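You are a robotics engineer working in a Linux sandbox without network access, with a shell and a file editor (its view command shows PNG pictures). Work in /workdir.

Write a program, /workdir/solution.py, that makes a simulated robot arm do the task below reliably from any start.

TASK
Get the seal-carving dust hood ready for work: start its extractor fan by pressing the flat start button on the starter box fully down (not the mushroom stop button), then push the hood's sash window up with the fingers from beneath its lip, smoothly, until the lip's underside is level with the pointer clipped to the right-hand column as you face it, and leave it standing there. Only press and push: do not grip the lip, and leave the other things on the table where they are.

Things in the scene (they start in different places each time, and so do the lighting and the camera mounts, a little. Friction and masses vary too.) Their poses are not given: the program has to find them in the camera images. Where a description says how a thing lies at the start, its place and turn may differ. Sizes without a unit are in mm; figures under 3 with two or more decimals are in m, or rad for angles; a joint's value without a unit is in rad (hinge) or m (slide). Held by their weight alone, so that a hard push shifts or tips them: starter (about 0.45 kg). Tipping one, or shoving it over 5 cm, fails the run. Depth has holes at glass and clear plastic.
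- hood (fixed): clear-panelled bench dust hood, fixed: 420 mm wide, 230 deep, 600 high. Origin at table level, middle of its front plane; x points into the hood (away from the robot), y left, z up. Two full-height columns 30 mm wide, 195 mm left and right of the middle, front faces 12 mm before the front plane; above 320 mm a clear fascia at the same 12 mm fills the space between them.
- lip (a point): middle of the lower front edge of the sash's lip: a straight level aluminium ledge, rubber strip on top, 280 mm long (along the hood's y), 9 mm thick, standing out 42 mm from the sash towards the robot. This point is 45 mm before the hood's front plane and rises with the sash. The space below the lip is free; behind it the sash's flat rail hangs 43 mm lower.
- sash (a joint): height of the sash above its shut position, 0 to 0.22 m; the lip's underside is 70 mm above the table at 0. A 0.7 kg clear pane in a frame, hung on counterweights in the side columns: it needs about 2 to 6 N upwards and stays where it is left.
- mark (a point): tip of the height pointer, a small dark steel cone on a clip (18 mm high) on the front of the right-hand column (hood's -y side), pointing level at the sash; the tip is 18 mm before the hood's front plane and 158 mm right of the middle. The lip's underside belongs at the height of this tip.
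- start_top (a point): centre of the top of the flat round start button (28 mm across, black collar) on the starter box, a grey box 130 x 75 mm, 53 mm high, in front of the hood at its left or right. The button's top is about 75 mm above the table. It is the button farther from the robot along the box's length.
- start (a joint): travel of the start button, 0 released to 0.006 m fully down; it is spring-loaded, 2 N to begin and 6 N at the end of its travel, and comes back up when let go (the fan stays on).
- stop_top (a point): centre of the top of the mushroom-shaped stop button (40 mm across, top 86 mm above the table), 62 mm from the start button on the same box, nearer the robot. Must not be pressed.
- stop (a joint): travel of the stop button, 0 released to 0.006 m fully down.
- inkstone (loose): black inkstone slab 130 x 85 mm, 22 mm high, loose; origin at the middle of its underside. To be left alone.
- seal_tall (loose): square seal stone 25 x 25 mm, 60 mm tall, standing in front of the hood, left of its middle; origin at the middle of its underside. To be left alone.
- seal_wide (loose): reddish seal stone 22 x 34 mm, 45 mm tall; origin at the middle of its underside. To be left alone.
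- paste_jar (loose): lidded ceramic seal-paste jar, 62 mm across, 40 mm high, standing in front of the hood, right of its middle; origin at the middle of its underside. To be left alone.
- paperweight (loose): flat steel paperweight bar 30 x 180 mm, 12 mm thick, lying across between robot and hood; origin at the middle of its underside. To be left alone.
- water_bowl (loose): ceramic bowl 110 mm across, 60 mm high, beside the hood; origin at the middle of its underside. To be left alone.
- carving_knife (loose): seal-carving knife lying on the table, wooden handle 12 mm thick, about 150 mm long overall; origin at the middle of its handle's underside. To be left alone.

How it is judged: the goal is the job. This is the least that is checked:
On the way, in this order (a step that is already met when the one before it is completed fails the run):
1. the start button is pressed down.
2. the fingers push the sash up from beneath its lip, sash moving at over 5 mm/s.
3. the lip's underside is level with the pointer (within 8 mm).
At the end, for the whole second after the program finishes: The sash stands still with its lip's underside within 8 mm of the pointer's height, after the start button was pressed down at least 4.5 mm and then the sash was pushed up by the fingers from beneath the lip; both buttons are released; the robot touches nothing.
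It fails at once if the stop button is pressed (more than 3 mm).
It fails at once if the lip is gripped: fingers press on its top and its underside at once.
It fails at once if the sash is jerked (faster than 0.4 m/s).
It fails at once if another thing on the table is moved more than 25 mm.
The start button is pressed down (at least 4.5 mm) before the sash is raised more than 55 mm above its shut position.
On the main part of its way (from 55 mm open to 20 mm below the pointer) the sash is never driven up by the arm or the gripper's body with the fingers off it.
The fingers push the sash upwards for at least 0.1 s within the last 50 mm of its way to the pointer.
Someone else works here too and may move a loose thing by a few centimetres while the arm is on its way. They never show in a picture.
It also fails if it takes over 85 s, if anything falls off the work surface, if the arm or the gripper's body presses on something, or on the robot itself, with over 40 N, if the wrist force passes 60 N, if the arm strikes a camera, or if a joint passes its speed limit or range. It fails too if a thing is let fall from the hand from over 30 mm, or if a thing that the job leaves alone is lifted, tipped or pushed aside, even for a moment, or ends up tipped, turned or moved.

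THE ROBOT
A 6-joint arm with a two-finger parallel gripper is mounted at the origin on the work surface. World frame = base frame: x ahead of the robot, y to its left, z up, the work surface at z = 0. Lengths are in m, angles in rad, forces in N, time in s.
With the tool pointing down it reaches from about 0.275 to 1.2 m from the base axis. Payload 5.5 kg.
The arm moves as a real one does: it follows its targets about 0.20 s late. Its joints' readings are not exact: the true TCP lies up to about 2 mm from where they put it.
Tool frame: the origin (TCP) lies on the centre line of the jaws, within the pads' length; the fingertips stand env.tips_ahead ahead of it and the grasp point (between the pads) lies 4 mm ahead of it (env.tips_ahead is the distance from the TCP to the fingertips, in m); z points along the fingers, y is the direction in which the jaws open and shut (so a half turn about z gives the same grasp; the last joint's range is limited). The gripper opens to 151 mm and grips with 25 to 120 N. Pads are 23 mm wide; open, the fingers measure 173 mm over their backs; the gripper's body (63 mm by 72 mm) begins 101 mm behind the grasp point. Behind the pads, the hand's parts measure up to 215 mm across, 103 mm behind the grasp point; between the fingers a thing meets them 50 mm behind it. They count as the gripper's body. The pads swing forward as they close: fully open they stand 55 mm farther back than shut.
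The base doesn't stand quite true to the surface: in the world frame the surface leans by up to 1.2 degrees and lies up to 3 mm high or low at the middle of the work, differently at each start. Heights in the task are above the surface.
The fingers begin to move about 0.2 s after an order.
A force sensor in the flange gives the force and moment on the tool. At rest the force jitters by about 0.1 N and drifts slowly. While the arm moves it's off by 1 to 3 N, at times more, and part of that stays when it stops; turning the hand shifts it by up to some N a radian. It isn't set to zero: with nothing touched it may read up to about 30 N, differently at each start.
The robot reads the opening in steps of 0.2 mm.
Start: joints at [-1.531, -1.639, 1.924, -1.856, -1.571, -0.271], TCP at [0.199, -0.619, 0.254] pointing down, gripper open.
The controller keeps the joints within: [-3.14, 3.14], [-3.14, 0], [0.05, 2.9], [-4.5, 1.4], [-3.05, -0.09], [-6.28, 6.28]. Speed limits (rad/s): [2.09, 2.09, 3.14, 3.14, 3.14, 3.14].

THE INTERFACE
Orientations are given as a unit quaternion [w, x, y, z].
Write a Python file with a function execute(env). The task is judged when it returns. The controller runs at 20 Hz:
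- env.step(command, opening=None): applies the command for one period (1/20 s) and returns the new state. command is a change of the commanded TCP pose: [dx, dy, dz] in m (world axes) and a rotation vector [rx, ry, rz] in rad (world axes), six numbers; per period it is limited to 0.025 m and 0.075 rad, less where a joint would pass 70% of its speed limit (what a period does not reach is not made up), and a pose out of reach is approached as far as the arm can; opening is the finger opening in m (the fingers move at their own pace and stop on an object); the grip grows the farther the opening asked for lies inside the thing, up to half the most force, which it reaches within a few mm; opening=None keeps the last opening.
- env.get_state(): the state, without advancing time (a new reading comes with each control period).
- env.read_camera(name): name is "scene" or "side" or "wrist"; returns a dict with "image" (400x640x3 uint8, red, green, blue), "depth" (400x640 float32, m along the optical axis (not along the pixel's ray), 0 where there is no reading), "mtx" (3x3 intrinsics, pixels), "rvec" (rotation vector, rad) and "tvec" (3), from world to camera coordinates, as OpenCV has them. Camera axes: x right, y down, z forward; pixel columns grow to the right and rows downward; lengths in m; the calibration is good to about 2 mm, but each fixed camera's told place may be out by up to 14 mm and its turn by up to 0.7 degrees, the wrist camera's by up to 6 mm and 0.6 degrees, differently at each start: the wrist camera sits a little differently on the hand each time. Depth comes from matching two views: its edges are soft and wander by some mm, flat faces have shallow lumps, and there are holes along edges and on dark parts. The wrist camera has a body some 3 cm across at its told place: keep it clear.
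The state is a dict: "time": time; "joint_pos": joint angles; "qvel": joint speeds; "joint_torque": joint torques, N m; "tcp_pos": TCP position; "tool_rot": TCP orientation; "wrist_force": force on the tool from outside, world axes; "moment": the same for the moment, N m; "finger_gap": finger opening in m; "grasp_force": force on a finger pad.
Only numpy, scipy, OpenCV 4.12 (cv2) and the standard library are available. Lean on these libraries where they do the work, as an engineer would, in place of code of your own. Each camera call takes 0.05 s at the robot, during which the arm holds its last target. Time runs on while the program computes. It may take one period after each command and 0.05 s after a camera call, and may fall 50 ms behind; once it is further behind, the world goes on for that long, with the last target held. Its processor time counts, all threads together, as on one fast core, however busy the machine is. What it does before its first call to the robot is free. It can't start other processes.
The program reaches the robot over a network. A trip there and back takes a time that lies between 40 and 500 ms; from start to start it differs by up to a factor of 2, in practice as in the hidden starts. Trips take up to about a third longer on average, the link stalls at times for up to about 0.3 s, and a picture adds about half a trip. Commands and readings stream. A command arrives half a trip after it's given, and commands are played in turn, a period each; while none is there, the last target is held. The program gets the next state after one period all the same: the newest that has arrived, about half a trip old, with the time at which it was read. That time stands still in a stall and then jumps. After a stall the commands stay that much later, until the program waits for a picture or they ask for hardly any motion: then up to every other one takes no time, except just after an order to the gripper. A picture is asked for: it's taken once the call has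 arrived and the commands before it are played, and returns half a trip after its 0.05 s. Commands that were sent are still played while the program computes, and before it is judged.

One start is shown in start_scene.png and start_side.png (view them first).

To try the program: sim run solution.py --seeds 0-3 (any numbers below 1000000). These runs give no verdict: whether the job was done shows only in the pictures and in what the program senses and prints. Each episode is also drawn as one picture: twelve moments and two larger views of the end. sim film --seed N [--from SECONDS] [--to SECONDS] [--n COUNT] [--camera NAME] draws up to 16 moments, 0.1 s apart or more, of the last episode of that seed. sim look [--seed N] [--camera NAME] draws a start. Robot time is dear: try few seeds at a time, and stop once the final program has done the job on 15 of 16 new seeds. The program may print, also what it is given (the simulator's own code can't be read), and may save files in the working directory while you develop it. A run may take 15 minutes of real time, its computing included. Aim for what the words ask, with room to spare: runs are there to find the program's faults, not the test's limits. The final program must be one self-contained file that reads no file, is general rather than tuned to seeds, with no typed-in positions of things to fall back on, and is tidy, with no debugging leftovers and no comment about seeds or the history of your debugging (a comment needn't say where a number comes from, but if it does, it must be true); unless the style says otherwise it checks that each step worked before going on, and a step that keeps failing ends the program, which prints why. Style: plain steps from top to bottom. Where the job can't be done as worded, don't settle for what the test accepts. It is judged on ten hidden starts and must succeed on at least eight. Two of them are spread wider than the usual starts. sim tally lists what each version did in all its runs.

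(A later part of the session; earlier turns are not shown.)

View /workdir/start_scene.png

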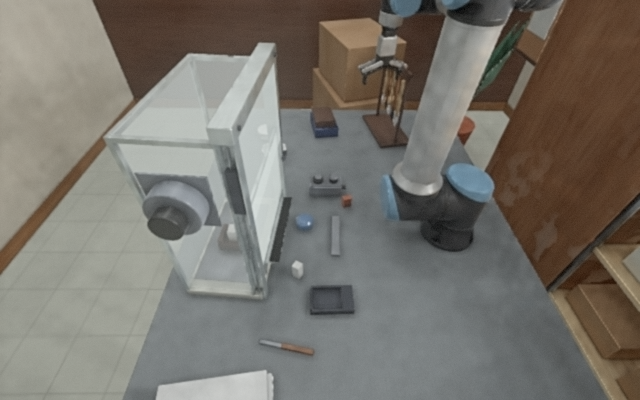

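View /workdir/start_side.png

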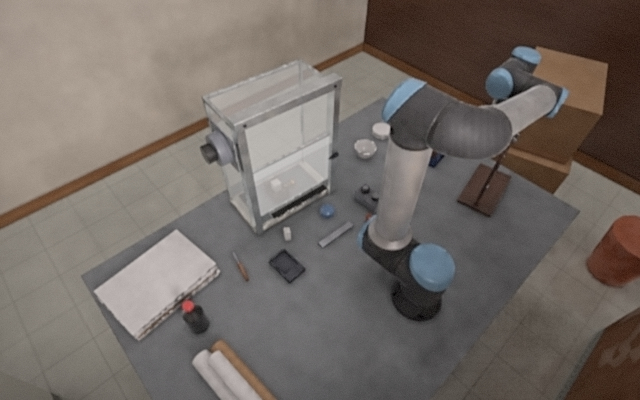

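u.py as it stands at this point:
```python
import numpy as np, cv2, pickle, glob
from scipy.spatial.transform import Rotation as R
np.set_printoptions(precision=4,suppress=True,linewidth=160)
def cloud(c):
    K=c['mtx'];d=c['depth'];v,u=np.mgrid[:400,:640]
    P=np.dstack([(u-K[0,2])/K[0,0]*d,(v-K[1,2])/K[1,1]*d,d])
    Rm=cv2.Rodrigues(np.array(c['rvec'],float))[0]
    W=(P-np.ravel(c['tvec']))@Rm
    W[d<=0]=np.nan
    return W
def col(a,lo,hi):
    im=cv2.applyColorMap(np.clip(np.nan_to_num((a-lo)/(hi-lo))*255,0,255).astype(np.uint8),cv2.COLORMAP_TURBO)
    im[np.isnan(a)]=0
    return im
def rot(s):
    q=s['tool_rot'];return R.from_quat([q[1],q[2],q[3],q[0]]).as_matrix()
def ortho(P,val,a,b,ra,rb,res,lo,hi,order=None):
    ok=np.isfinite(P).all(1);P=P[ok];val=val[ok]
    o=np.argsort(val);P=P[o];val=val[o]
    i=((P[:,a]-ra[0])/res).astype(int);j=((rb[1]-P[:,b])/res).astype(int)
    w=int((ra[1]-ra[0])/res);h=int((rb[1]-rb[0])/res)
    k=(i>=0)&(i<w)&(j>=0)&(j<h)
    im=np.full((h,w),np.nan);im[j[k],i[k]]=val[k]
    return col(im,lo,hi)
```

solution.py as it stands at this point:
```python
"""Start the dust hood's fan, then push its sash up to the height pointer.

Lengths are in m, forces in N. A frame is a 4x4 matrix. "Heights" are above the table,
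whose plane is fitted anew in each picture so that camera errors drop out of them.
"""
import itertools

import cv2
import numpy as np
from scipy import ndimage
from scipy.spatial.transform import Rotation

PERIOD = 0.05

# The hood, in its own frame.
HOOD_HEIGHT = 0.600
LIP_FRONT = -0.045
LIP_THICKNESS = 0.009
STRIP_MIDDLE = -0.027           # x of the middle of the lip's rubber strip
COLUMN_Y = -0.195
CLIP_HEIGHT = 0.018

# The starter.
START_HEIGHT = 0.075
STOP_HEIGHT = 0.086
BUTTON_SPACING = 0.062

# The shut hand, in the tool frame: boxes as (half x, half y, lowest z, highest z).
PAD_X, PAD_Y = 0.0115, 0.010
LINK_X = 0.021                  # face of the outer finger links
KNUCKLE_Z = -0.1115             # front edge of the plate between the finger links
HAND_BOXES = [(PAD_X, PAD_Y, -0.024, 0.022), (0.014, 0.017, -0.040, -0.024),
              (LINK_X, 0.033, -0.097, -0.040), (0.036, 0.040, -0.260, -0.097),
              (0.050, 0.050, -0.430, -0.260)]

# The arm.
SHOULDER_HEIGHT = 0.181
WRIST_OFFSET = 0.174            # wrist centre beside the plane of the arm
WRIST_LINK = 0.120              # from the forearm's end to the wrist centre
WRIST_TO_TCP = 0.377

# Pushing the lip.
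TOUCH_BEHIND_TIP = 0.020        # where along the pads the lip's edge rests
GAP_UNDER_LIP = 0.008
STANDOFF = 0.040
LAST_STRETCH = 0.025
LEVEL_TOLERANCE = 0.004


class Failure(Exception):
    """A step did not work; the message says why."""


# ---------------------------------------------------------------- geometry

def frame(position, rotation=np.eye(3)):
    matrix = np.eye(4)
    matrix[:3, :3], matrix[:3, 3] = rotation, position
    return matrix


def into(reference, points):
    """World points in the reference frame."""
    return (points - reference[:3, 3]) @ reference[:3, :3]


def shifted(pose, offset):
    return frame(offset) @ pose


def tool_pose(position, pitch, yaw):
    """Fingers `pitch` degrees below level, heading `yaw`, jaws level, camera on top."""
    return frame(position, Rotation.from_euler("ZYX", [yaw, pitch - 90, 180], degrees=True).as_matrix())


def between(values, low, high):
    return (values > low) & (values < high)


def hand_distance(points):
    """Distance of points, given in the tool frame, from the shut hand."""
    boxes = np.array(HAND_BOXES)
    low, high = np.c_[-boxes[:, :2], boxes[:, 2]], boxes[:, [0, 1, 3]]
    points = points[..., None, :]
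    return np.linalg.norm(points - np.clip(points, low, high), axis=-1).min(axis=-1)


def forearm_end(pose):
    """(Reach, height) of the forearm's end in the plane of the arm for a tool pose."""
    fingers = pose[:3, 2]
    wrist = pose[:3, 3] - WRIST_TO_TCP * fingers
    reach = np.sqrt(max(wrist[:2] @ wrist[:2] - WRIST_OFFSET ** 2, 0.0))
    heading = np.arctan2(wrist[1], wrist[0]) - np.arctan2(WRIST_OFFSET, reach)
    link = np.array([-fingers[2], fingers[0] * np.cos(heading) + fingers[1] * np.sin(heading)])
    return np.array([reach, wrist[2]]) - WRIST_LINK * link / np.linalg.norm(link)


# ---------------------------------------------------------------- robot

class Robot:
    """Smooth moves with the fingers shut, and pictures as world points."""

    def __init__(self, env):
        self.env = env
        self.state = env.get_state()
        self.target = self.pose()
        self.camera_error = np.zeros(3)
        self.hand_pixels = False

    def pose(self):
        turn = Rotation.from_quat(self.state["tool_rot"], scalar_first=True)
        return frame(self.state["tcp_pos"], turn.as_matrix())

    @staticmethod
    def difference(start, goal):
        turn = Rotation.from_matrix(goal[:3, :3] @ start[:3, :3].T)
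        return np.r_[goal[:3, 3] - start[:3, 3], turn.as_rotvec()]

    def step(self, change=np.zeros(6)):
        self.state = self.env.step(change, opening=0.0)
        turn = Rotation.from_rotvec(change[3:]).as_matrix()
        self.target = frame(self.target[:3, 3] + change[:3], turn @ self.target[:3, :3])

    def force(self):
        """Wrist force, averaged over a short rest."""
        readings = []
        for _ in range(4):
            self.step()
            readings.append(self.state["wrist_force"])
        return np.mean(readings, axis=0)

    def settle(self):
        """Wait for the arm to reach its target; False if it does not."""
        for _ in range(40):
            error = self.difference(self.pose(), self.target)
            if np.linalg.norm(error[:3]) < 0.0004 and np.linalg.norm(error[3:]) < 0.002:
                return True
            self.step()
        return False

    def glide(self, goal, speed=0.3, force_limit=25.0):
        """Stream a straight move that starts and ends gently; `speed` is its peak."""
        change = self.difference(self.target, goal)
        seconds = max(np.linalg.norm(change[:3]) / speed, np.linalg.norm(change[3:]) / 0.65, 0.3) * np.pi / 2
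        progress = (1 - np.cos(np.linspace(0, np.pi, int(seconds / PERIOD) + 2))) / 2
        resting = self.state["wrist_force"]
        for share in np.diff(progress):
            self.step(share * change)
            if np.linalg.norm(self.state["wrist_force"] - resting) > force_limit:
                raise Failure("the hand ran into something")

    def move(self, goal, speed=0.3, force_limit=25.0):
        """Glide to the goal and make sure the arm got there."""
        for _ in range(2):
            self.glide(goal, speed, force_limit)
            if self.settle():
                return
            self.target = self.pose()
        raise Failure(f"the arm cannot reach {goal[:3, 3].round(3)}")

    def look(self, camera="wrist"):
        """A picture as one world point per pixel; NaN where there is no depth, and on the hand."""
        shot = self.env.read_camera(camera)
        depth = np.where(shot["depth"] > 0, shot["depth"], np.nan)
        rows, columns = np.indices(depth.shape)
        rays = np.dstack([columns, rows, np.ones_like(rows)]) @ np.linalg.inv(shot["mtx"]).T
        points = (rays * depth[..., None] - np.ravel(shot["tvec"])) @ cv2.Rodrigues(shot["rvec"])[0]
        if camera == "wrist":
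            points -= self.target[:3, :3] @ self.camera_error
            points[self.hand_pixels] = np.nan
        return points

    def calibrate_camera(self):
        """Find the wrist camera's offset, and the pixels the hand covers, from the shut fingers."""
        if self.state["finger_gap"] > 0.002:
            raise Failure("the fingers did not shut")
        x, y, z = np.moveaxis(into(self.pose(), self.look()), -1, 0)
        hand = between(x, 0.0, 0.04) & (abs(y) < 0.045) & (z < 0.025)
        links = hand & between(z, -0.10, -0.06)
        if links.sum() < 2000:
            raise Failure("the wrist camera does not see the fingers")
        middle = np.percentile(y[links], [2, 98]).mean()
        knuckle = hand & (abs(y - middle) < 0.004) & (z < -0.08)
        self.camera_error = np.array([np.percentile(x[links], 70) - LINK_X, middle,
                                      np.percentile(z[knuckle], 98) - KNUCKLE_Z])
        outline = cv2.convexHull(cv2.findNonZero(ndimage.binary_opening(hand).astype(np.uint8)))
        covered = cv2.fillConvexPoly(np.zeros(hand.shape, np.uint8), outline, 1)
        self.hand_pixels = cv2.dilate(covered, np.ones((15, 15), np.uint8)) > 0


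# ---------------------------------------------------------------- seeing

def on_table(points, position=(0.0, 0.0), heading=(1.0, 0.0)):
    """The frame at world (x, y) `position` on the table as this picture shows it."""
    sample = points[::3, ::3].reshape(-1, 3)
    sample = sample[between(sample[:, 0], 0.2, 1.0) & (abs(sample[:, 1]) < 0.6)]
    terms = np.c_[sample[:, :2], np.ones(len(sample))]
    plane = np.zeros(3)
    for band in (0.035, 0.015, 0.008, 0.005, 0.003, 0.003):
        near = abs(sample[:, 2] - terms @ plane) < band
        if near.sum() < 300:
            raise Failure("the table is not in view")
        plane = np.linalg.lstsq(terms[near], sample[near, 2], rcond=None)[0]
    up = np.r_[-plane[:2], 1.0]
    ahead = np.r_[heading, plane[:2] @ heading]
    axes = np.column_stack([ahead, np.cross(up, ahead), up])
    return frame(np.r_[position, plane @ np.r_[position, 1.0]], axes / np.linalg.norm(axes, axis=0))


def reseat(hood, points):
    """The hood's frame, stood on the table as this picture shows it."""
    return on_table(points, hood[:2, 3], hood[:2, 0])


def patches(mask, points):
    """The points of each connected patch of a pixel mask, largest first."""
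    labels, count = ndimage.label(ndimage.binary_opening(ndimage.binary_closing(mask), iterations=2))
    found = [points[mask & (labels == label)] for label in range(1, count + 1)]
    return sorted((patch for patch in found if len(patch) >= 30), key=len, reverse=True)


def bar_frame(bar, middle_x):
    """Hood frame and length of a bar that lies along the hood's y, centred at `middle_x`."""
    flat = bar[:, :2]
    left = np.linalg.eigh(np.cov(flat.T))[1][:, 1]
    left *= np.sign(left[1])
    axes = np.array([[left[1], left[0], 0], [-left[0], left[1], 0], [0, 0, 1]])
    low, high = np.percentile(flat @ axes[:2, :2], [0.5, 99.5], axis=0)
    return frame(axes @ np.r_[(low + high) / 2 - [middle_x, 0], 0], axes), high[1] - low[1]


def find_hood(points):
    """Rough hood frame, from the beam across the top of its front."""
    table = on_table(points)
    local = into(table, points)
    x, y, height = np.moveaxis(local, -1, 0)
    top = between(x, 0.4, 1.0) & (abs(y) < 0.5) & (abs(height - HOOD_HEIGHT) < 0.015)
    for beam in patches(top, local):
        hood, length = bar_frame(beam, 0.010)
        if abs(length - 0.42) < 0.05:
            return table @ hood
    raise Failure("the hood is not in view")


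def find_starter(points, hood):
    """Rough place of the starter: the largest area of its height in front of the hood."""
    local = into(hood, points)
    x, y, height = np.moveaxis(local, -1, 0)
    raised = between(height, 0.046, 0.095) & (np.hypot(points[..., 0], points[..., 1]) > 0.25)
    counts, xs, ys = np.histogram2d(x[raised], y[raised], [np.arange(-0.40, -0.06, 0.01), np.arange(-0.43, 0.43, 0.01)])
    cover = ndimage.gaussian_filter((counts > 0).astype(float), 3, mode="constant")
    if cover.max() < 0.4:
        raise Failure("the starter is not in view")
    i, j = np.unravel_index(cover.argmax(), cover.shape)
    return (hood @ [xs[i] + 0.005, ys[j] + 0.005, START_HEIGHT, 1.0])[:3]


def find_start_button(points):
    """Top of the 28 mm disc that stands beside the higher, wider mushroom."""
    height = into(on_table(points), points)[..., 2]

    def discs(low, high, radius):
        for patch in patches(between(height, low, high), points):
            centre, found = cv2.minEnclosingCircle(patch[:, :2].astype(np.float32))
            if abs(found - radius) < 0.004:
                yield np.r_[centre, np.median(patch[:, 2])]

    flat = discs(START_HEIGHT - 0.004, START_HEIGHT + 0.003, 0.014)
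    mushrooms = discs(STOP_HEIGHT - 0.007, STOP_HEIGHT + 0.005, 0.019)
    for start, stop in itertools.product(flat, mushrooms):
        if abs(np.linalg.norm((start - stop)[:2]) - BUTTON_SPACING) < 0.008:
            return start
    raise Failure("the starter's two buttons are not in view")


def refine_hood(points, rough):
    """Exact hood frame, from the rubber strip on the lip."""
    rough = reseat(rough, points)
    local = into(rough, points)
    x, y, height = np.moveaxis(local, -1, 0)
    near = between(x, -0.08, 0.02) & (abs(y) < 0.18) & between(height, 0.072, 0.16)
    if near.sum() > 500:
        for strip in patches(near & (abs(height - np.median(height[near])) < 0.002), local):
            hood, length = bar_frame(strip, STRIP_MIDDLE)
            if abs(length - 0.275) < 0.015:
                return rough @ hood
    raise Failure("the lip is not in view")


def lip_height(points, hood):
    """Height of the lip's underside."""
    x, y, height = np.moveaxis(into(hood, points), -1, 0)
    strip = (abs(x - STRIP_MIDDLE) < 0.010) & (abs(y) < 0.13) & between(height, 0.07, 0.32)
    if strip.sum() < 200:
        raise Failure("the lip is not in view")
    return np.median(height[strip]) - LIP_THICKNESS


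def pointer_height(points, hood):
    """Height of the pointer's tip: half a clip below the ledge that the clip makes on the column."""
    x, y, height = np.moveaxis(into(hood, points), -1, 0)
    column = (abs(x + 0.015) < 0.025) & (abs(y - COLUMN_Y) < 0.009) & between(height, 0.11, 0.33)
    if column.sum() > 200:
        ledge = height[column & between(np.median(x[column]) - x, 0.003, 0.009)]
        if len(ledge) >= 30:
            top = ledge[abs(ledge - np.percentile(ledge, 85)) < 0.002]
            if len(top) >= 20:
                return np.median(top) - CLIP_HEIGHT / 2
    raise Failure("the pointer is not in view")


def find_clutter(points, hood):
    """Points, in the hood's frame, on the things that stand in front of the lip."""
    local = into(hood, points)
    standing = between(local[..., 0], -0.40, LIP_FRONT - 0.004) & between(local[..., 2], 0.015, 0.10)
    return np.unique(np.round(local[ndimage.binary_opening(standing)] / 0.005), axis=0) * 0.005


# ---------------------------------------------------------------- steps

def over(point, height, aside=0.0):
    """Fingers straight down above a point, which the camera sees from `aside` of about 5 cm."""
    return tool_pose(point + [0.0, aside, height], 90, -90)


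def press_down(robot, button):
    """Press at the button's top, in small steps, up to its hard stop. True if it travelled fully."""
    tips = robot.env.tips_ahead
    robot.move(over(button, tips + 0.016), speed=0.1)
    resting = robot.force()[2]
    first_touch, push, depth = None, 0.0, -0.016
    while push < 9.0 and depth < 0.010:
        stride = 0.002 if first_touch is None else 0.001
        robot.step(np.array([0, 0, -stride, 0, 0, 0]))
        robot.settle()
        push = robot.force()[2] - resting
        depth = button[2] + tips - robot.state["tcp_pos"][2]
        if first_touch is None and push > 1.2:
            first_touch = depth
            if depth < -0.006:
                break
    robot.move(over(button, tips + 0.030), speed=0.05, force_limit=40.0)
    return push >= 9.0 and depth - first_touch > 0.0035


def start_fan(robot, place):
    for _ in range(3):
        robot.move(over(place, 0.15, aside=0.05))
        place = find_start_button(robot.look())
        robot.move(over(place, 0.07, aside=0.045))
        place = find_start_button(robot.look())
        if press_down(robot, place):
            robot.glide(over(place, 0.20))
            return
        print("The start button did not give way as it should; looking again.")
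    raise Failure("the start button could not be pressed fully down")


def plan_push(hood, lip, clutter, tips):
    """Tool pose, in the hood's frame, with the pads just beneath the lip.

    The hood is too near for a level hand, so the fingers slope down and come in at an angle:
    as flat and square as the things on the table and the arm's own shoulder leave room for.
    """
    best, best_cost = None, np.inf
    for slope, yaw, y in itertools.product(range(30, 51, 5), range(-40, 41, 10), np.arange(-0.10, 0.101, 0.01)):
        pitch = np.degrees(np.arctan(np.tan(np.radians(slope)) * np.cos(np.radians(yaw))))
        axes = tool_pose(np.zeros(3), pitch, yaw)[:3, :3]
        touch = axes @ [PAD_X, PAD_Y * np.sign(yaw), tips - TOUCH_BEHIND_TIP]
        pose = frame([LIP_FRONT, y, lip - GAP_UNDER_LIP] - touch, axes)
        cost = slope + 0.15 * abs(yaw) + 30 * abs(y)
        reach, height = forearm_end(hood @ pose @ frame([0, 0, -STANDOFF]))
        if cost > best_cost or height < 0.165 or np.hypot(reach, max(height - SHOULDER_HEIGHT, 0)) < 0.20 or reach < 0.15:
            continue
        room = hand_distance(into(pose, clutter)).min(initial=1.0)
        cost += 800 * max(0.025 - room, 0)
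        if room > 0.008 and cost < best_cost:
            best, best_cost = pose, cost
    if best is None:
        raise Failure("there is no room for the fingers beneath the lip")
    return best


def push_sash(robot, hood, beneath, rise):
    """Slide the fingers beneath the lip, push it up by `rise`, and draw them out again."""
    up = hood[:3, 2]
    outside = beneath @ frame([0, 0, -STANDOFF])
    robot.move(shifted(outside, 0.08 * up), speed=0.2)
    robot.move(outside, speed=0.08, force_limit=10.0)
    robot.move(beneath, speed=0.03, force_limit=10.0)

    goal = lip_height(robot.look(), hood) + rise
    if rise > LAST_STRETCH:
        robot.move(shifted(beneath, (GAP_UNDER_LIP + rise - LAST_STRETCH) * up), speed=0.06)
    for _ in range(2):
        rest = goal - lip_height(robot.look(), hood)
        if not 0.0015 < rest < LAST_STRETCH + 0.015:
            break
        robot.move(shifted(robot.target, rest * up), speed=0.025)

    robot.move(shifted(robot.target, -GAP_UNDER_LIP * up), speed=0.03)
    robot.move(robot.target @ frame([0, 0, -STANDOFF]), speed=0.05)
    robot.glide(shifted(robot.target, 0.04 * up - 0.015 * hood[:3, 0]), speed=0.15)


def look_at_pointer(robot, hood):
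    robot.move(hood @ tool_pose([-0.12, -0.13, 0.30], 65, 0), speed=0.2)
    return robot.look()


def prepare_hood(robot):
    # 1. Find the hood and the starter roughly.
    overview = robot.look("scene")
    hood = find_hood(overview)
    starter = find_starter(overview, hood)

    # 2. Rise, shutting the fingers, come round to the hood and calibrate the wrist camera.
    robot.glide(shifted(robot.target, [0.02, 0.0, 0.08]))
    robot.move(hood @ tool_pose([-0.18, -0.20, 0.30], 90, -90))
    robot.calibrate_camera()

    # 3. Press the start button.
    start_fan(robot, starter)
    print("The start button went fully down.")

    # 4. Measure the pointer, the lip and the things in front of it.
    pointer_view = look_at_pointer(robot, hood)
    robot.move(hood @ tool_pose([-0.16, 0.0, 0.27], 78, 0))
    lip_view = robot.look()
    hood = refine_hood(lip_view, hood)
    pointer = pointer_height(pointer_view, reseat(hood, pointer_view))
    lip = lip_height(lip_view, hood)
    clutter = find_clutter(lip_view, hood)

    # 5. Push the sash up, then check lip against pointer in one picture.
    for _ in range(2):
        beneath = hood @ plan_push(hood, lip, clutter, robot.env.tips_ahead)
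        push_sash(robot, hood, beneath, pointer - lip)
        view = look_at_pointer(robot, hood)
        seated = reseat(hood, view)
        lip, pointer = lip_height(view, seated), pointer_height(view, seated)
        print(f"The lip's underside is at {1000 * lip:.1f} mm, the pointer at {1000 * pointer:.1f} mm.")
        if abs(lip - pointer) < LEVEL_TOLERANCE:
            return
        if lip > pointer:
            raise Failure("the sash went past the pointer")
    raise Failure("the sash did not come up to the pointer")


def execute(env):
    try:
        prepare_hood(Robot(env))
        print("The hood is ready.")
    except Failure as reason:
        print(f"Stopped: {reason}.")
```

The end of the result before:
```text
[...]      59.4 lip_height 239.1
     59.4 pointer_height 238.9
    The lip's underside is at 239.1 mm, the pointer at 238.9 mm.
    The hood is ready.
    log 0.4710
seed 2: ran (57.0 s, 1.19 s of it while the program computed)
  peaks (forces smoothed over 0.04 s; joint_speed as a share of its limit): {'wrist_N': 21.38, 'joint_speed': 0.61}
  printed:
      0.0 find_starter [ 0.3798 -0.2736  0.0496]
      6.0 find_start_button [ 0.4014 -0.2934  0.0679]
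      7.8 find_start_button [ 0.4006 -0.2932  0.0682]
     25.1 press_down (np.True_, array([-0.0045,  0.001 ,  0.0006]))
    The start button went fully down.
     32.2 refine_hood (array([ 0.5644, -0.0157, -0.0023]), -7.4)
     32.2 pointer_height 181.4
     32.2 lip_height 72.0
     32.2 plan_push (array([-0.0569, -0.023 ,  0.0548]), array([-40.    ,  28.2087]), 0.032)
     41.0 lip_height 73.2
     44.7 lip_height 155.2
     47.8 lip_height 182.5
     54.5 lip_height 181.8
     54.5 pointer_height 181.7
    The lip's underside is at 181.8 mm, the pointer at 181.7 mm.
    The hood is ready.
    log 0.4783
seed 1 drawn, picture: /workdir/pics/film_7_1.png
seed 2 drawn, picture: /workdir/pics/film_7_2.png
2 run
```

```bash
cd /workdir; cat > v.py <<'E'
from u import *
import sys
for k in sys.argv[1:]:
    L=pickle.load(open(f'd/r_{k}.pkl','rb'));S=np.array(L['s'])
    C={c[0]:c for c in L['calls']};b=C['find_start_button'];t1=C['press_down'][1]
    print(k,'press: t depth(mm) F')
    for r in S[(S[:,0]>t1-8)&(S[:,0]<t1)][::4]: print('%.2f %.2f'%(r[0],1e3*(b[3][2]+.022-r[3])),r[4:7].round(1),end=' | ')
    print('\npush')
    t0=C['plan_push'][1];f0=None
    for r in S[(S[:,0]>t0+5.5)&(S[:,0]<t0+20)][::6]:
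        if f0 is None:f0=r[4:7]
        print('%.2f'%r[0],r[1:4],(r[4:7]-f0).round(1))
    I=[p['image'][...,::-1] for p in L['pics']]
    while len(I)%3:I.append(I[0]*0)
    cv2.imwrite(f'v_{k}.png',np.vstack([np.hstack(I[i:i+3]) for i in range(0,len(I),3)]))
E
python3 v.py 0.4710 0.4783
```

View /workdir/v_0.4710.png

View /workdir/pics/film_7_2.png

```text
0.4710 press: t depth(mm) F
20.53 1.87 [ -0.  -16.4  -4.3] | 20.76 1.88 [ -0.  -16.4  -4.1] | 20.93 2.49 [ -0.1 -16.6  -4. ] | 21.12 2.80 [ -0.1 -16.6  -3.8] | 21.34 2.85 [ -0.3 -16.5  -3.9] | 21.57 2.87 [ -0.4 -16.8  -3.6] | 21.77 3.60 [ -0.3 -16.7  -3.2] | 21.93 3.78 [ -0.6 -16.7  -3. ] | 22.17 3.83 [ -0.5 -16.6  -2.8] | 22.38 3.86 [ -0.8 -16.9  -2.6] | 22.52 4.45 [ -1.  -16.9  -2.2] | 22.75 4.77 [ -1.  -16.6  -2. ] | 22.96 4.82 [ -1.2 -16.5  -1.8] | 23.12 4.82 [ -1.1 -16.5  -1.8] | 23.36 5.54 [ -1.2 -16.5  -1.3] | 23.57 5.76 [ -1.4 -16.6  -1.3] | 23.76 5.79 [ -1.2 -16.6  -1.1] | 23.88 5.80 [ -1.1 -16.5  -1.1] | 24.17 6.60 [ -2.1 -16.8   0.6] | 24.37 6.63 [ -2.6 -17.1   2.2] | 24.57 6.64 [ -3.  -17.3   2.5] | 24.77 6.64 [ -2.9 -17.4   2.5] | 24.93 6.81 [ -4.4 -17.6   9.2] | 25.17 6.92 [ -5.4 -18.1  13.8] | 25.36 6.93 [ -5.4 -18.   14. ] | 25.52 6.93 [ -5.3 -18.   14.1] | 25.77 6.93 [ -5.4 -17.9  14.3] | 25.97 6.93 [ -5.4 -17.9  14.2] | 26.07 6.93 [ -5.3 -18.1  14.2] | 26.35 6.93 [ -5.3 -18.1  14.2] | 26.54 6.93 [ -5.4 -17.9  14. ] | 26.76 6.93 [ -5.4 -18.   14.1] | 26.95 6.93 [ -5.3 -18.   14.1] | 27.15 6.92 [ -5.4 -18.1  13.7] | 27.37 6.02 [  1.  -14.9  -1.7] | 27.56 1.28 [  3.  -14.6  -5.2] | 27.77 -6.95 [  0.8 -15.6  -7.1] | 27.95 -15.60 [  0.8 -15.9  -7.3] | 28.16 -24.07 [  1.2 -15.3  -7. ] | 28.35 -28.57 [  1.6 -16.   -7. ] | 
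push
41.83 [0.548  0.042  0.1035] [0. 0. 0.]
42.12 [0.5476 0.0422 0.0888] [-0.2  0.3  0.4]
42.42 [0.5475 0.0422 0.0848] [0.1 0.7 0.4]
42.71 [0.5475 0.0422 0.0845] [-0.   0.6  0.2]
43.01 [0.5477 0.0423 0.0844] [-0.2  0.5  0.3]
43.31 [0.5496 0.0437 0.0832] [-0.4  0.7  0.1]
43.61 [0.5537 0.047  0.0804] [0.1 0.3 0. ]
43.92 [0.5595 0.0516 0.0765] [-0.1 -0.2  0.7]
44.20 [0.5653 0.0561 0.0727] [0.3 0.5 0.4]
44.52 [0.5709 0.0606 0.069 ] [ 0.1  0.4 -0. ]
44.82 [0.5743 0.0633 0.0668] [ 0.3  0.  -0.3]
45.62 [0.5754 0.0642 0.0661] [-0.1 -0.2  0.1]
45.97 [0.5754 0.0642 0.0661] [0.2 0.1 0.3]
46.18 [0.5754 0.0642 0.0669] [-0.2 -0.1 -0.2]
46.55 [0.5755 0.0642 0.0718] [-0.   0.1  0.1]
46.82 [0.5755 0.0642 0.0794] [ 1.2 -0.2 -3.8]
47.16 [0.5758 0.0642 0.0935] [ 0.8  0.2 -4.3]
47.45 [0.5762 0.0641 0.1085] [ 0.4 -0.5 -3.3]
47.69 [0.5765 0.0641 0.1221] [ 0.5 -0.4 -4. ]
48.06 [0.5769 0.064  0.1437] [ 1.2 -1.4 -3.2]
48.33 [0.5772 0.064  0.1588] [ 0.4 -1.1 -3.6]
48.66 [0.5776 0.064  0.1757] [-0.5 -1.1 -4. ]
48.95 [0.5778 0.064  0.1877] [-0.2 -1.7 -3.1]
49.25 [0.578  0.064  0.1964] [-0.  -1.5 -3.1]
49.56 [0.5781 0.064  0.2009] [-0.1 -1.8 -3.2]
50.31 [0.5781 0.064  0.2016] [ 0.1 -2.2 -3. ]
50.62 [0.5781 0.064  0.2016] [-0.  -2.5 -3.1]
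50.90 [0.5781 0.064  0.2026] [ 0.5 -1.9 -3. ]
51.20 [0.5782 0.064  0.2066] [ 0.  -1.2 -3.8]
51.49 [0.5783 0.064  0.2128] [-0.3 -1.9 -3.6]
51.77 [0.5785 0.0639 0.2195] [ 0.2 -1.  -3.4]
52.08 [0.5786 0.0639 0.2256] [-0.9 -2.4 -3.4]
52.37 [0.5787 0.0639 0.2284] [-0.3 -2.  -3.1]
52.62 [0.5787 0.0639 0.2289] [-0.4 -2.2 -3.1]
53.46 [0.5787 0.0639 0.229 ] [-0.4 -2.  -3.1]
53.74 [0.5787 0.0639 0.2289] [-0.9 -1.7 -2. ]
54.06 [0.5787 0.064  0.2246] [-0.1  0.3  0.2]
54.37 [0.5787 0.064  0.2216] [-0.2  0.6  0. ]
54.67 [0.5787 0.064  0.2213] [-0.2  0.5  0.2]
54.88 [0.5783 0.0637 0.2216] [ 0.2  0.8 -0. ]
55.25 [0.5722 0.0588 0.2255] [-0.1  0.9 -0.4]
55.55 [0.5637 0.0519 0.2312] [0.8 0.8 0.3]
55.87 [0.5548 0.0449 0.2371] [-0.2  0.7  0.1]
56.15 [0.5513 0.0422 0.2395] [0.1 0.7 0.1]
0.4783 press: t depth(mm) F
17.16 0.87 [ -1.4  -5.3 -20.2] | 17.35 0.92 [ -1.2  -5.  -20.1] | 17.53 0.92 [ -1.3  -5.2 -20.4] | 17.76 1.56 [ -1.3  -4.8 -19.7] | 17.90 1.82 [ -1.9  -4.7 -19.5] | 18.12 1.90 [ -1.5  -4.8 -19.4] | 18.36 2.09 [ -1.9  -4.6 -18.9] | 18.54 2.72 [ -2.1  -4.4 -18.8] | 18.76 2.88 [ -2.3  -4.2 -18.6] | 18.89 2.89 [ -2.1  -4.1 -18.5] | 19.15 3.33 [ -2.   -4.3 -18.4] | 19.32 3.75 [ -2.2  -3.8 -18. ] | 19.52 3.84 [ -1.9  -3.9 -18. ] | 19.75 3.86 [ -2.1  -4.  -18.1] | 19.95 4.36 [ -1.7  -4.  -18.1] | 20.14 4.74 [ -1.9  -3.8 -17.7] | 20.35 4.81 [ -2.2  -3.9 -17.7] | 20.55 4.82 [ -2.2  -4.  -17.8] | 20.76 5.39 [ -2.3  -3.8 -17.3] | 20.96 5.67 [ -2.4  -3.9 -15.7] | 21.15 5.68 [ -2.6  -3.6 -15.5] | 21.33 5.68 [ -2.7  -3.4 -15.1] | 21.53 5.92 [-4.2 -1.5 -5.7] | 21.76 5.98 [-4.7 -1.  -2.8] | 21.94 5.99 [-4.8 -1.2 -2.5] | 22.14 5.99 [-4.9 -1.1 -2.6] | 22.35 6.00 [-4.9 -1.2 -2.5] | 22.53 5.99 [-4.9 -1.3 -2.5] | 22.68 5.99 [-4.6 -1.3 -2.4] | 22.88 6.00 [-4.7 -1.3 -2.5] | 23.13 5.99 [-4.9 -1.2 -2.4] | 23.33 5.99 [-4.8 -1.1 -2.1] | 23.50 5.99 [-5.1 -1.2 -2.1] | 23.73 5.96 [-4.4 -1.6 -3.6] | 23.95 4.45 [ -0.4  -8.  -17.8] | 24.15 -0.95 [ -0.2  -6.6 -22.9] | 24.27 -5.71 [ -0.8  -7.  -23.1] | 24.51 -16.31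 [ -1.   -6.8 -23.1] | 24.75 -25.30 [ -1.4  -6.5 -23.2] | 24.91 -28.61 [ -0.8  -6.4 -22.5] | 
push
37.83 [ 0.4811 -0.0064  0.0873] [0. 0. 0.]
38.12 [ 0.481  -0.0063  0.0767] [-0.3 -0.2 -0.3]
38.41 [ 0.481  -0.0062  0.072 ] [-1.  -0.1 -0. ]
38.72 [ 0.481  -0.0062  0.0714] [-0.8 -0.1  0.1]
38.98 [ 0.4812 -0.0064  0.0712] [-0.7  0.3  0.2]
39.31 [ 0.4829 -0.0083  0.0698] [-1.1 -0.1 -0.1]
39.59 [ 0.4864 -0.012   0.0671] [-1.1 -0.1 -0.4]
39.89 [ 0.4913 -0.0173  0.0632] [-0.8  0.5 -0.5]
40.15 [ 0.4958 -0.0221  0.0595] [-0.5 -0.5 -0.1]
40.51 [ 0.5012 -0.028   0.0552] [-1.3  0.1 -0.3]
40.83 [ 0.5041 -0.0311  0.0528] [-0.8  0.6 -0.2]
41.62 [ 0.5049 -0.0319  0.0522] [-0.6  0.5 -0.2]
41.95 [ 0.5049 -0.0319  0.0523] [-0.9  0.7 -0.3]
42.27 [ 0.5049 -0.032   0.0556] [-0.4 -0.3  0. ]
42.56 [ 0.5048 -0.032   0.0642] [ 0.3 -0.7 -3.6]
42.83 [ 0.5048 -0.0322  0.0751] [-0.1 -0.8 -4.8]
43.16 [ 0.5048 -0.0323  0.0926] [-0.4 -0.9 -4. ]
43.48 [ 0.5047 -0.0326  0.1109] [ 0.7 -0.2 -4.2]
43.78 [ 0.5047 -0.0327  0.1268] [ 0.6 -0.4 -4. ]
44.06 [ 0.5046 -0.0329  0.1374] [-0.  -0.4 -4.1]
44.38 [ 0.5046 -0.0329  0.1431] [-0.2 -0.2 -3.9]
44.66 [ 0.5046 -0.0329  0.1443] [-0.3 -0.1 -4. ]
45.49 [ 0.5046 -0.033   0.1444] [-0.1 -0.2 -3.9]
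45.82 [ 0.5046 -0.033   0.1446] [-0.1 -0.1 -4. ]
46.15 [ 0.5046 -0.033   0.1473] [ 0.1 -0.5 -4. ]
46.46 [ 0.5046 -0.0331  0.153 ] [ 0.4 -0.9 -4.2]
46.74 [ 0.5046 -0.0331  0.1597] [-0.7 -0.5 -4.6]
47.02 [ 0.5045 -0.0332  0.1658] [ 0.5 -0.8 -4.2]
47.34 [ 0.5045 -0.0333  0.1706] [-0.1 -0.9 -4. ]
47.65 [ 0.5045 -0.0333  0.1717] [-0.1 -0.6 -3.8]
48.33 [ 0.5045 -0.0333  0.1717] [ 0.1 -0.5 -3.9]
48.63 [ 0.5045 -0.0333  0.1716] [-0.2 -0.2 -3.1]
48.97 [ 0.5047 -0.0332  0.1672] [-0.7  0.8 -0.1]
49.27 [ 0.5047 -0.0332  0.1643] [-0.7  0.5 -0.5]
49.51 [ 0.5047 -0.0332  0.1641] [-0.6  0.1 -0.5]
49.88 [ 0.5031 -0.0315  0.1653] [-0.6  0.4 -0.5]
50.18 [ 0.4973 -0.0252  0.17  ] [-0.2 -0.2 -0.4]
50.48 [ 0.4894 -0.0167  0.1763] [-0.3  0.5 -0.4]
50.73 [ 0.4837 -0.0106  0.1809] [-0.2 -0.3 -0.6]
51.08 [ 0.4809 -0.0077  0.1831] [-0.5  0.6 -0.1]
51.38 [ 0.4808 -0.0075  0.1832] [-0.6  0.7 -0.1]
51.68 [ 0.4766 -0.0071  0.1946] [-0.5 -0.1 -1. ]
51.93 [ 0.4684 -0.0062  0.2171] [-0.7  0.4  0.5]
```

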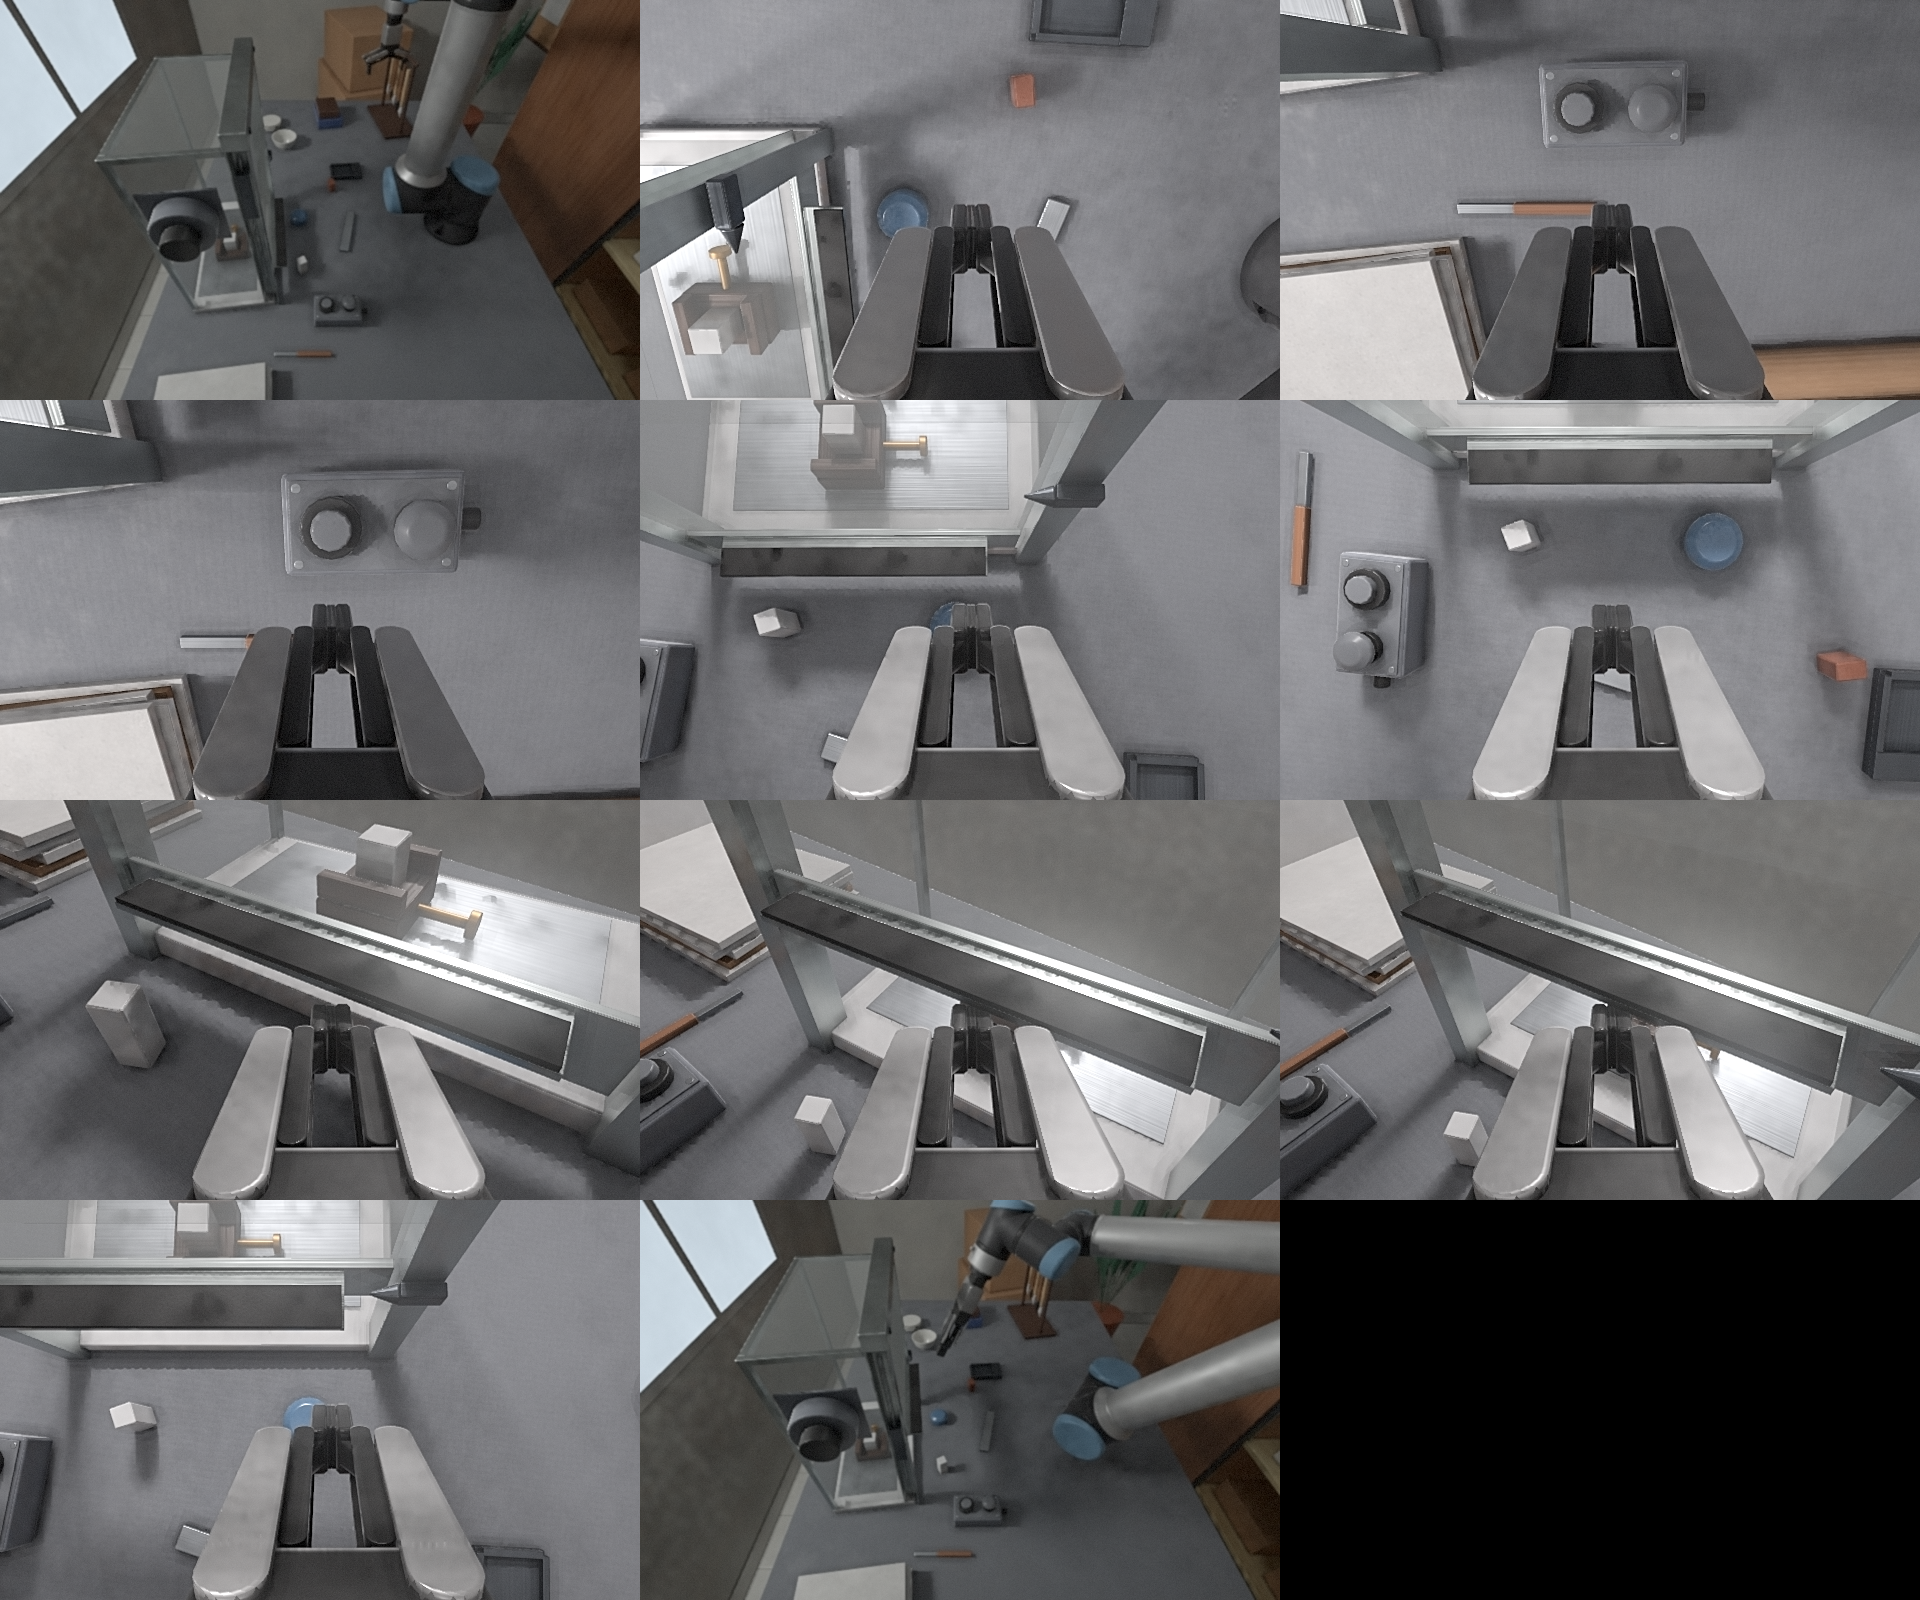

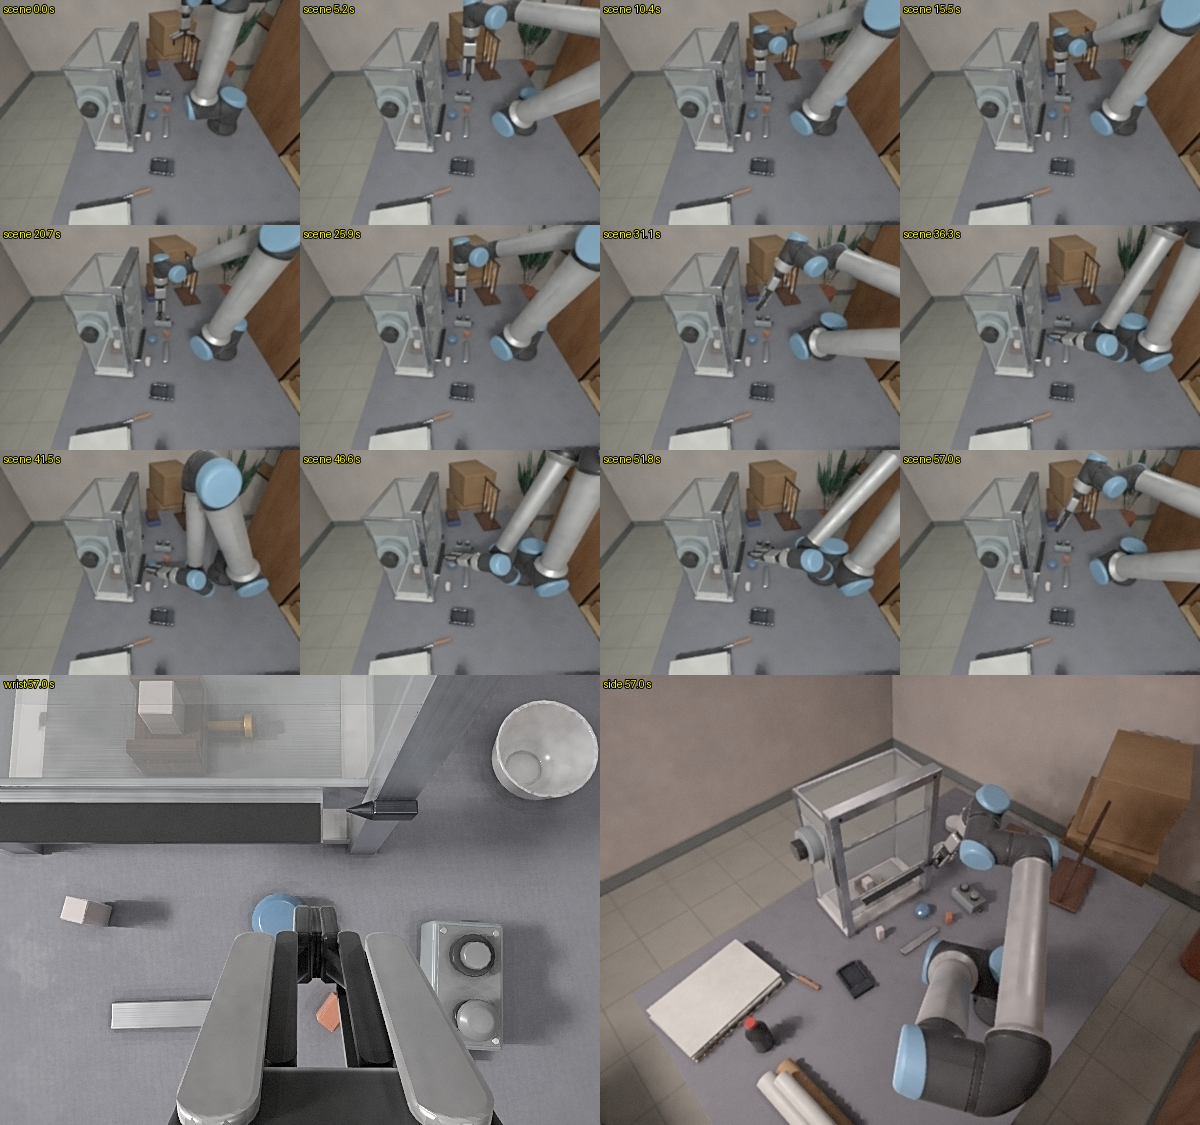

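```bash
cd /workdir; python3 - <<'E'
s=open('solution.py').read()
a=s.index("def press_down");b=s.index("def plan_push")
s=s[:a]+'''def press_down(robot, button):
    """Press the button down to its hard stop, lift off, and check how far it travelled.

    The target is never more than a millimetre or two beyond the last reported position,
    which bounds the force however late the readings are.
    """
    level = button[2] + robot.env.tips_ahead
    robot.move(over(button, robot.env.tips_ahead + 0.014), speed=0.1)
    resting = robot.force()[2]
    first_touch, travel = None, 0.0
    for _ in range(300):
        depth = level - robot.state["tcp_pos"][2]
        push = robot.state["wrist_force"][2] - resting
        if first_touch is None and push > 1.5:
            first_touch = depth
        if push > HARD_STOP_FORCE:
            travel = depth - first_touch
            break
        touched_too_high = push > 1.5 and depth < -0.006
        if touched_too_high or depth > 0.010:
            break
        allowed = 0.002 if first_touch is None else 0.001
        ahead = robot.state["tcp_pos"][2] - robot.target[2, 3]
        robot.step(np.array([0, 0, -np.clip(allowed - ahead, 0, 0.00025), 0, 0, 0]))
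    robot.glide(over(button, robot.env.tips_ahead + 0.030), speed=0.06, force_limit=40.0)
    if travel < 0.0045:
        raise Failure("the start button did not travel fully down")
    return travel


def start_fan(robot, place):
    """Find the start button from above, look again from close by in case it was moved, and press."""
    for height in (0.15, 0.20, 0.25):
        robot.move(over(place, height, aside=0.05))
        try:
            place = find_start_button(robot.look())
            robot.move(over(place, 0.07, aside=0.045))
            place = find_start_button(robot.look())
            travel = press_down(robot, place)
        except Failure as reason:
            print(f"No luck: {reason}.")
            continue
        print(f"The start button went down {1000 * travel:.1f} mm, to its stop.")
        robot.glide(over(place, 0.20))
        return
    raise Failure("the fan could not be started")


'''+s[b:]
s=s.replace('''    print("The start button went fully down.")\n''','')
s=s.replace("BUTTON_SPACING = 0.062\n","BUTTON_SPACING = 0.062\nHARD_STOP_FORCE = 11.0          # well above the 6 N of the button's spring\n")
s=s.replace("< 0.0004 and np.linalg.norm(error[3:]) < 0.002","< 0.0008 and np.linalg.norm(error[3:]) < 0.004")
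s=s.replace("into(self.pose(), self.look())","into(self.target, self.look())")
s=s.replace("TOUCH_BEHIND_TIP = 0.020","TOUCH_BEHIND_TIP = 0.023").replace("STANDOFF = 0.040","STANDOFF = 0.043")
open('solution.py','w').write(s)
E
cat > ov.py <<'E'
from u import *
import solution as S,sys
ims=[]
for k in sys.argv[1:]:
    L=pickle.load(open(f'd/r_{k}.pkl','rb'));C={c[0]:c for c in L['calls']};H=C['refine_hood'][3]
    p=L['pics'][-3];Q=S.into(H,cloud(p)).reshape(-1,3);t=S.into(H,p['s']['tcp_pos'])
    Q=Q[(abs(Q[:,1]-t[1])<.05)]
    a=cv2.resize(ortho(Q,Q[:,1],0,2,(-.11,.01),(t[2]-.03,t[2]+.06),.0005,t[1]-.05,t[1]+.05),(480,360),interpolation=0)
    ims.append(np.hstack([a,cv2.resize(p['image'][160:280,250:410,::-1],(480,360),interpolation=2)]))
cv2.imwrite('m.png',np.vstack(ims))
E
python3 ov.py 0.4710 0.4783; cat solution.py hook.py > dev.py; sim run dev.py --seeds 10-13
```

View /workdir/m.png

```text
seed 10: ran (52.07 s, 1.36 s of it while the program computed)
  peaks (forces smoothed over 0.04 s; joint_speed as a share of its limit): {'wrist_N': 18.22, 'joint_speed': 0.4}
  printed:
      0.0 find_starter [0.4041 0.3223 0.0815]
      8.5 find_start_button [0.4334 0.3005 0.0766]
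     10.1 find_start_button [0.4326 0.3    0.0766]
     20.9 press_down (np.float64(0.005896952645167083), array([-0.0034, -0.0033,  0.0024]))
    The start button went down 5.9 mm, to its stop.
     27.9 refine_hood (array([ 0.649 , -0.0408, -0.0044]), -5.9)
     27.9 pointer_height 227.2
     27.9 lip_height 103.6
     27.9 plan_push (array([-0.0537, -0.0065,  0.0849]), array([-30.    ,  26.5651]), 0.048)
     36.6 lip_height 105.0
     40.5 lip_height 200.4
     43.3 lip_height 228.4
     49.7 lip_height 227.7
     49.7 pointer_height 227.1
    The lip's underside is at 227.7 mm, the pointer at 227.1 mm.
    The hood is ready.
    log 0.4928
seed 11: ran (49.21 s, 1.11 s of it while the program computed)
  peaks (forces smoothed over 0.04 s; joint_speed as a share of its limit): {'wrist_N': 15.12, 'joint_speed': 0.61}
  printed:
      0.0 find_starter [0.425  0.3509 0.0691]
      8.1 find_start_button [0.4552 0.3515 0.0677]
      9.7 find_start_button [0.455  0.3513 0.0682]
     20.2 press_down (np.float64(0.0061710859852744104), array([-0.0046,  0.0019,  0.0018]))
    The start button went down 6.2 mm, to its stop.
     27.1 refine_hood (array([ 0.582 ,  0.0438, -0.0044]), -8.3)
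     27.1 pointer_height 171.3
     27.1 lip_height 75.1
     27.1 plan_push (array([-0.0536,  0.0225,  0.0569]), array([-20.    ,  33.3441]), 0.029)
     35.1 lip_height 76.4
     38.2 lip_height 144.6
     40.9 lip_height 172.5
     46.9 lip_height 171.8
     46.9 pointer_height 171.2
    The lip's underside is at 171.8 mm, the pointer at 171.2 mm.
    The hood is ready.
    log 0.4528
seed 12: ran (56.83 s, 0.68 s of it while the program computed)
  peaks (forces smoothed over 0.04 s; joint_speed as a share of its limit): {'wrist_N': 15.23, 'joint_speed': 0.47}
  printed:
      0.0 find_starter [0.4906 0.3395 0.0692]
      8.7 find_start_button [0.5191 0.3402 0.0728]
     10.7 find_start_button [0.5188 0.3398 0.0726]
     23.8 press_down (np.float64(0.006247963098300641), array([ 0.0024, -0.    , -0.0036]))
    The start button went down 6.2 mm, to its stop.
     31.4 refine_hood (array([0.6566, 0.0712, 0.0019]), -5.7)
     31.4 pointer_height 224.7
     31.4 lip_height 74.3
     31.4 plan_push (array([-0.0524,  0.0111,  0.0563]), array([-10.   ,  34.589]), 0.039)
     39.9 lip_height 74.7
     44.7 lip_height 197.9
     47.7 lip_height 225.0
     54.2 lip_height 224.9
     54.2 pointer_height 224.8
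    The lip's underside is at 224.9 mm, the pointer at 224.8 mm.
    The hood is ready.
    log 0.4795
seed 13: ran (57.03 s, 0.78 s of it while the program computed)
  peaks (forces smoothed over 0.04 s; joint_speed as a share of its limit): {'wrist_N': 17.37, 'joint_speed': 0.62}
  printed:
      0.0 find_starter [0.343  0.3426 0.0788]
      8.5 find_start_button [0.3745 0.3474 0.0768]
     10.4 find_start_button [0.3748 0.3473 0.0769]
     23.4 press_down (np.float64(0.006109954901396611), array([ 0.0003,  0.0032, -0.0028]))
    The start button went down 6.1 mm, to its stop.
     30.9 refine_hood (array([ 0.5627,  0.0593, -0.0009]), -4.2)
     30.9 pointer_height 219.7
     30.9 lip_height 69.8
     30.9 plan_push (array([-0.0544, -0.0061,  0.0514]), array([-30.    ,  31.2325]), 0.033)
     39.8 lip_height 69.9
     44.7 lip_height 193.6
     47.6 lip_height 219.6
     54.3 lip_height 219.9
     54.3 pointer_height 219.7
    The lip's underside is at 219.9 mm, the pointer at 219.7 mm.
    The hood is ready.
    log 0.4526
seed 10 drawn, picture: /workdir/pics/film_11_10.png
seed 11 drawn, picture: /workdir/pics/film_11_11.png
seed 12 drawn, picture: /workdir/pics/film_11_12.png
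seed 13 drawn, picture: /workdir/pics/film_11_13.png
4 run
```

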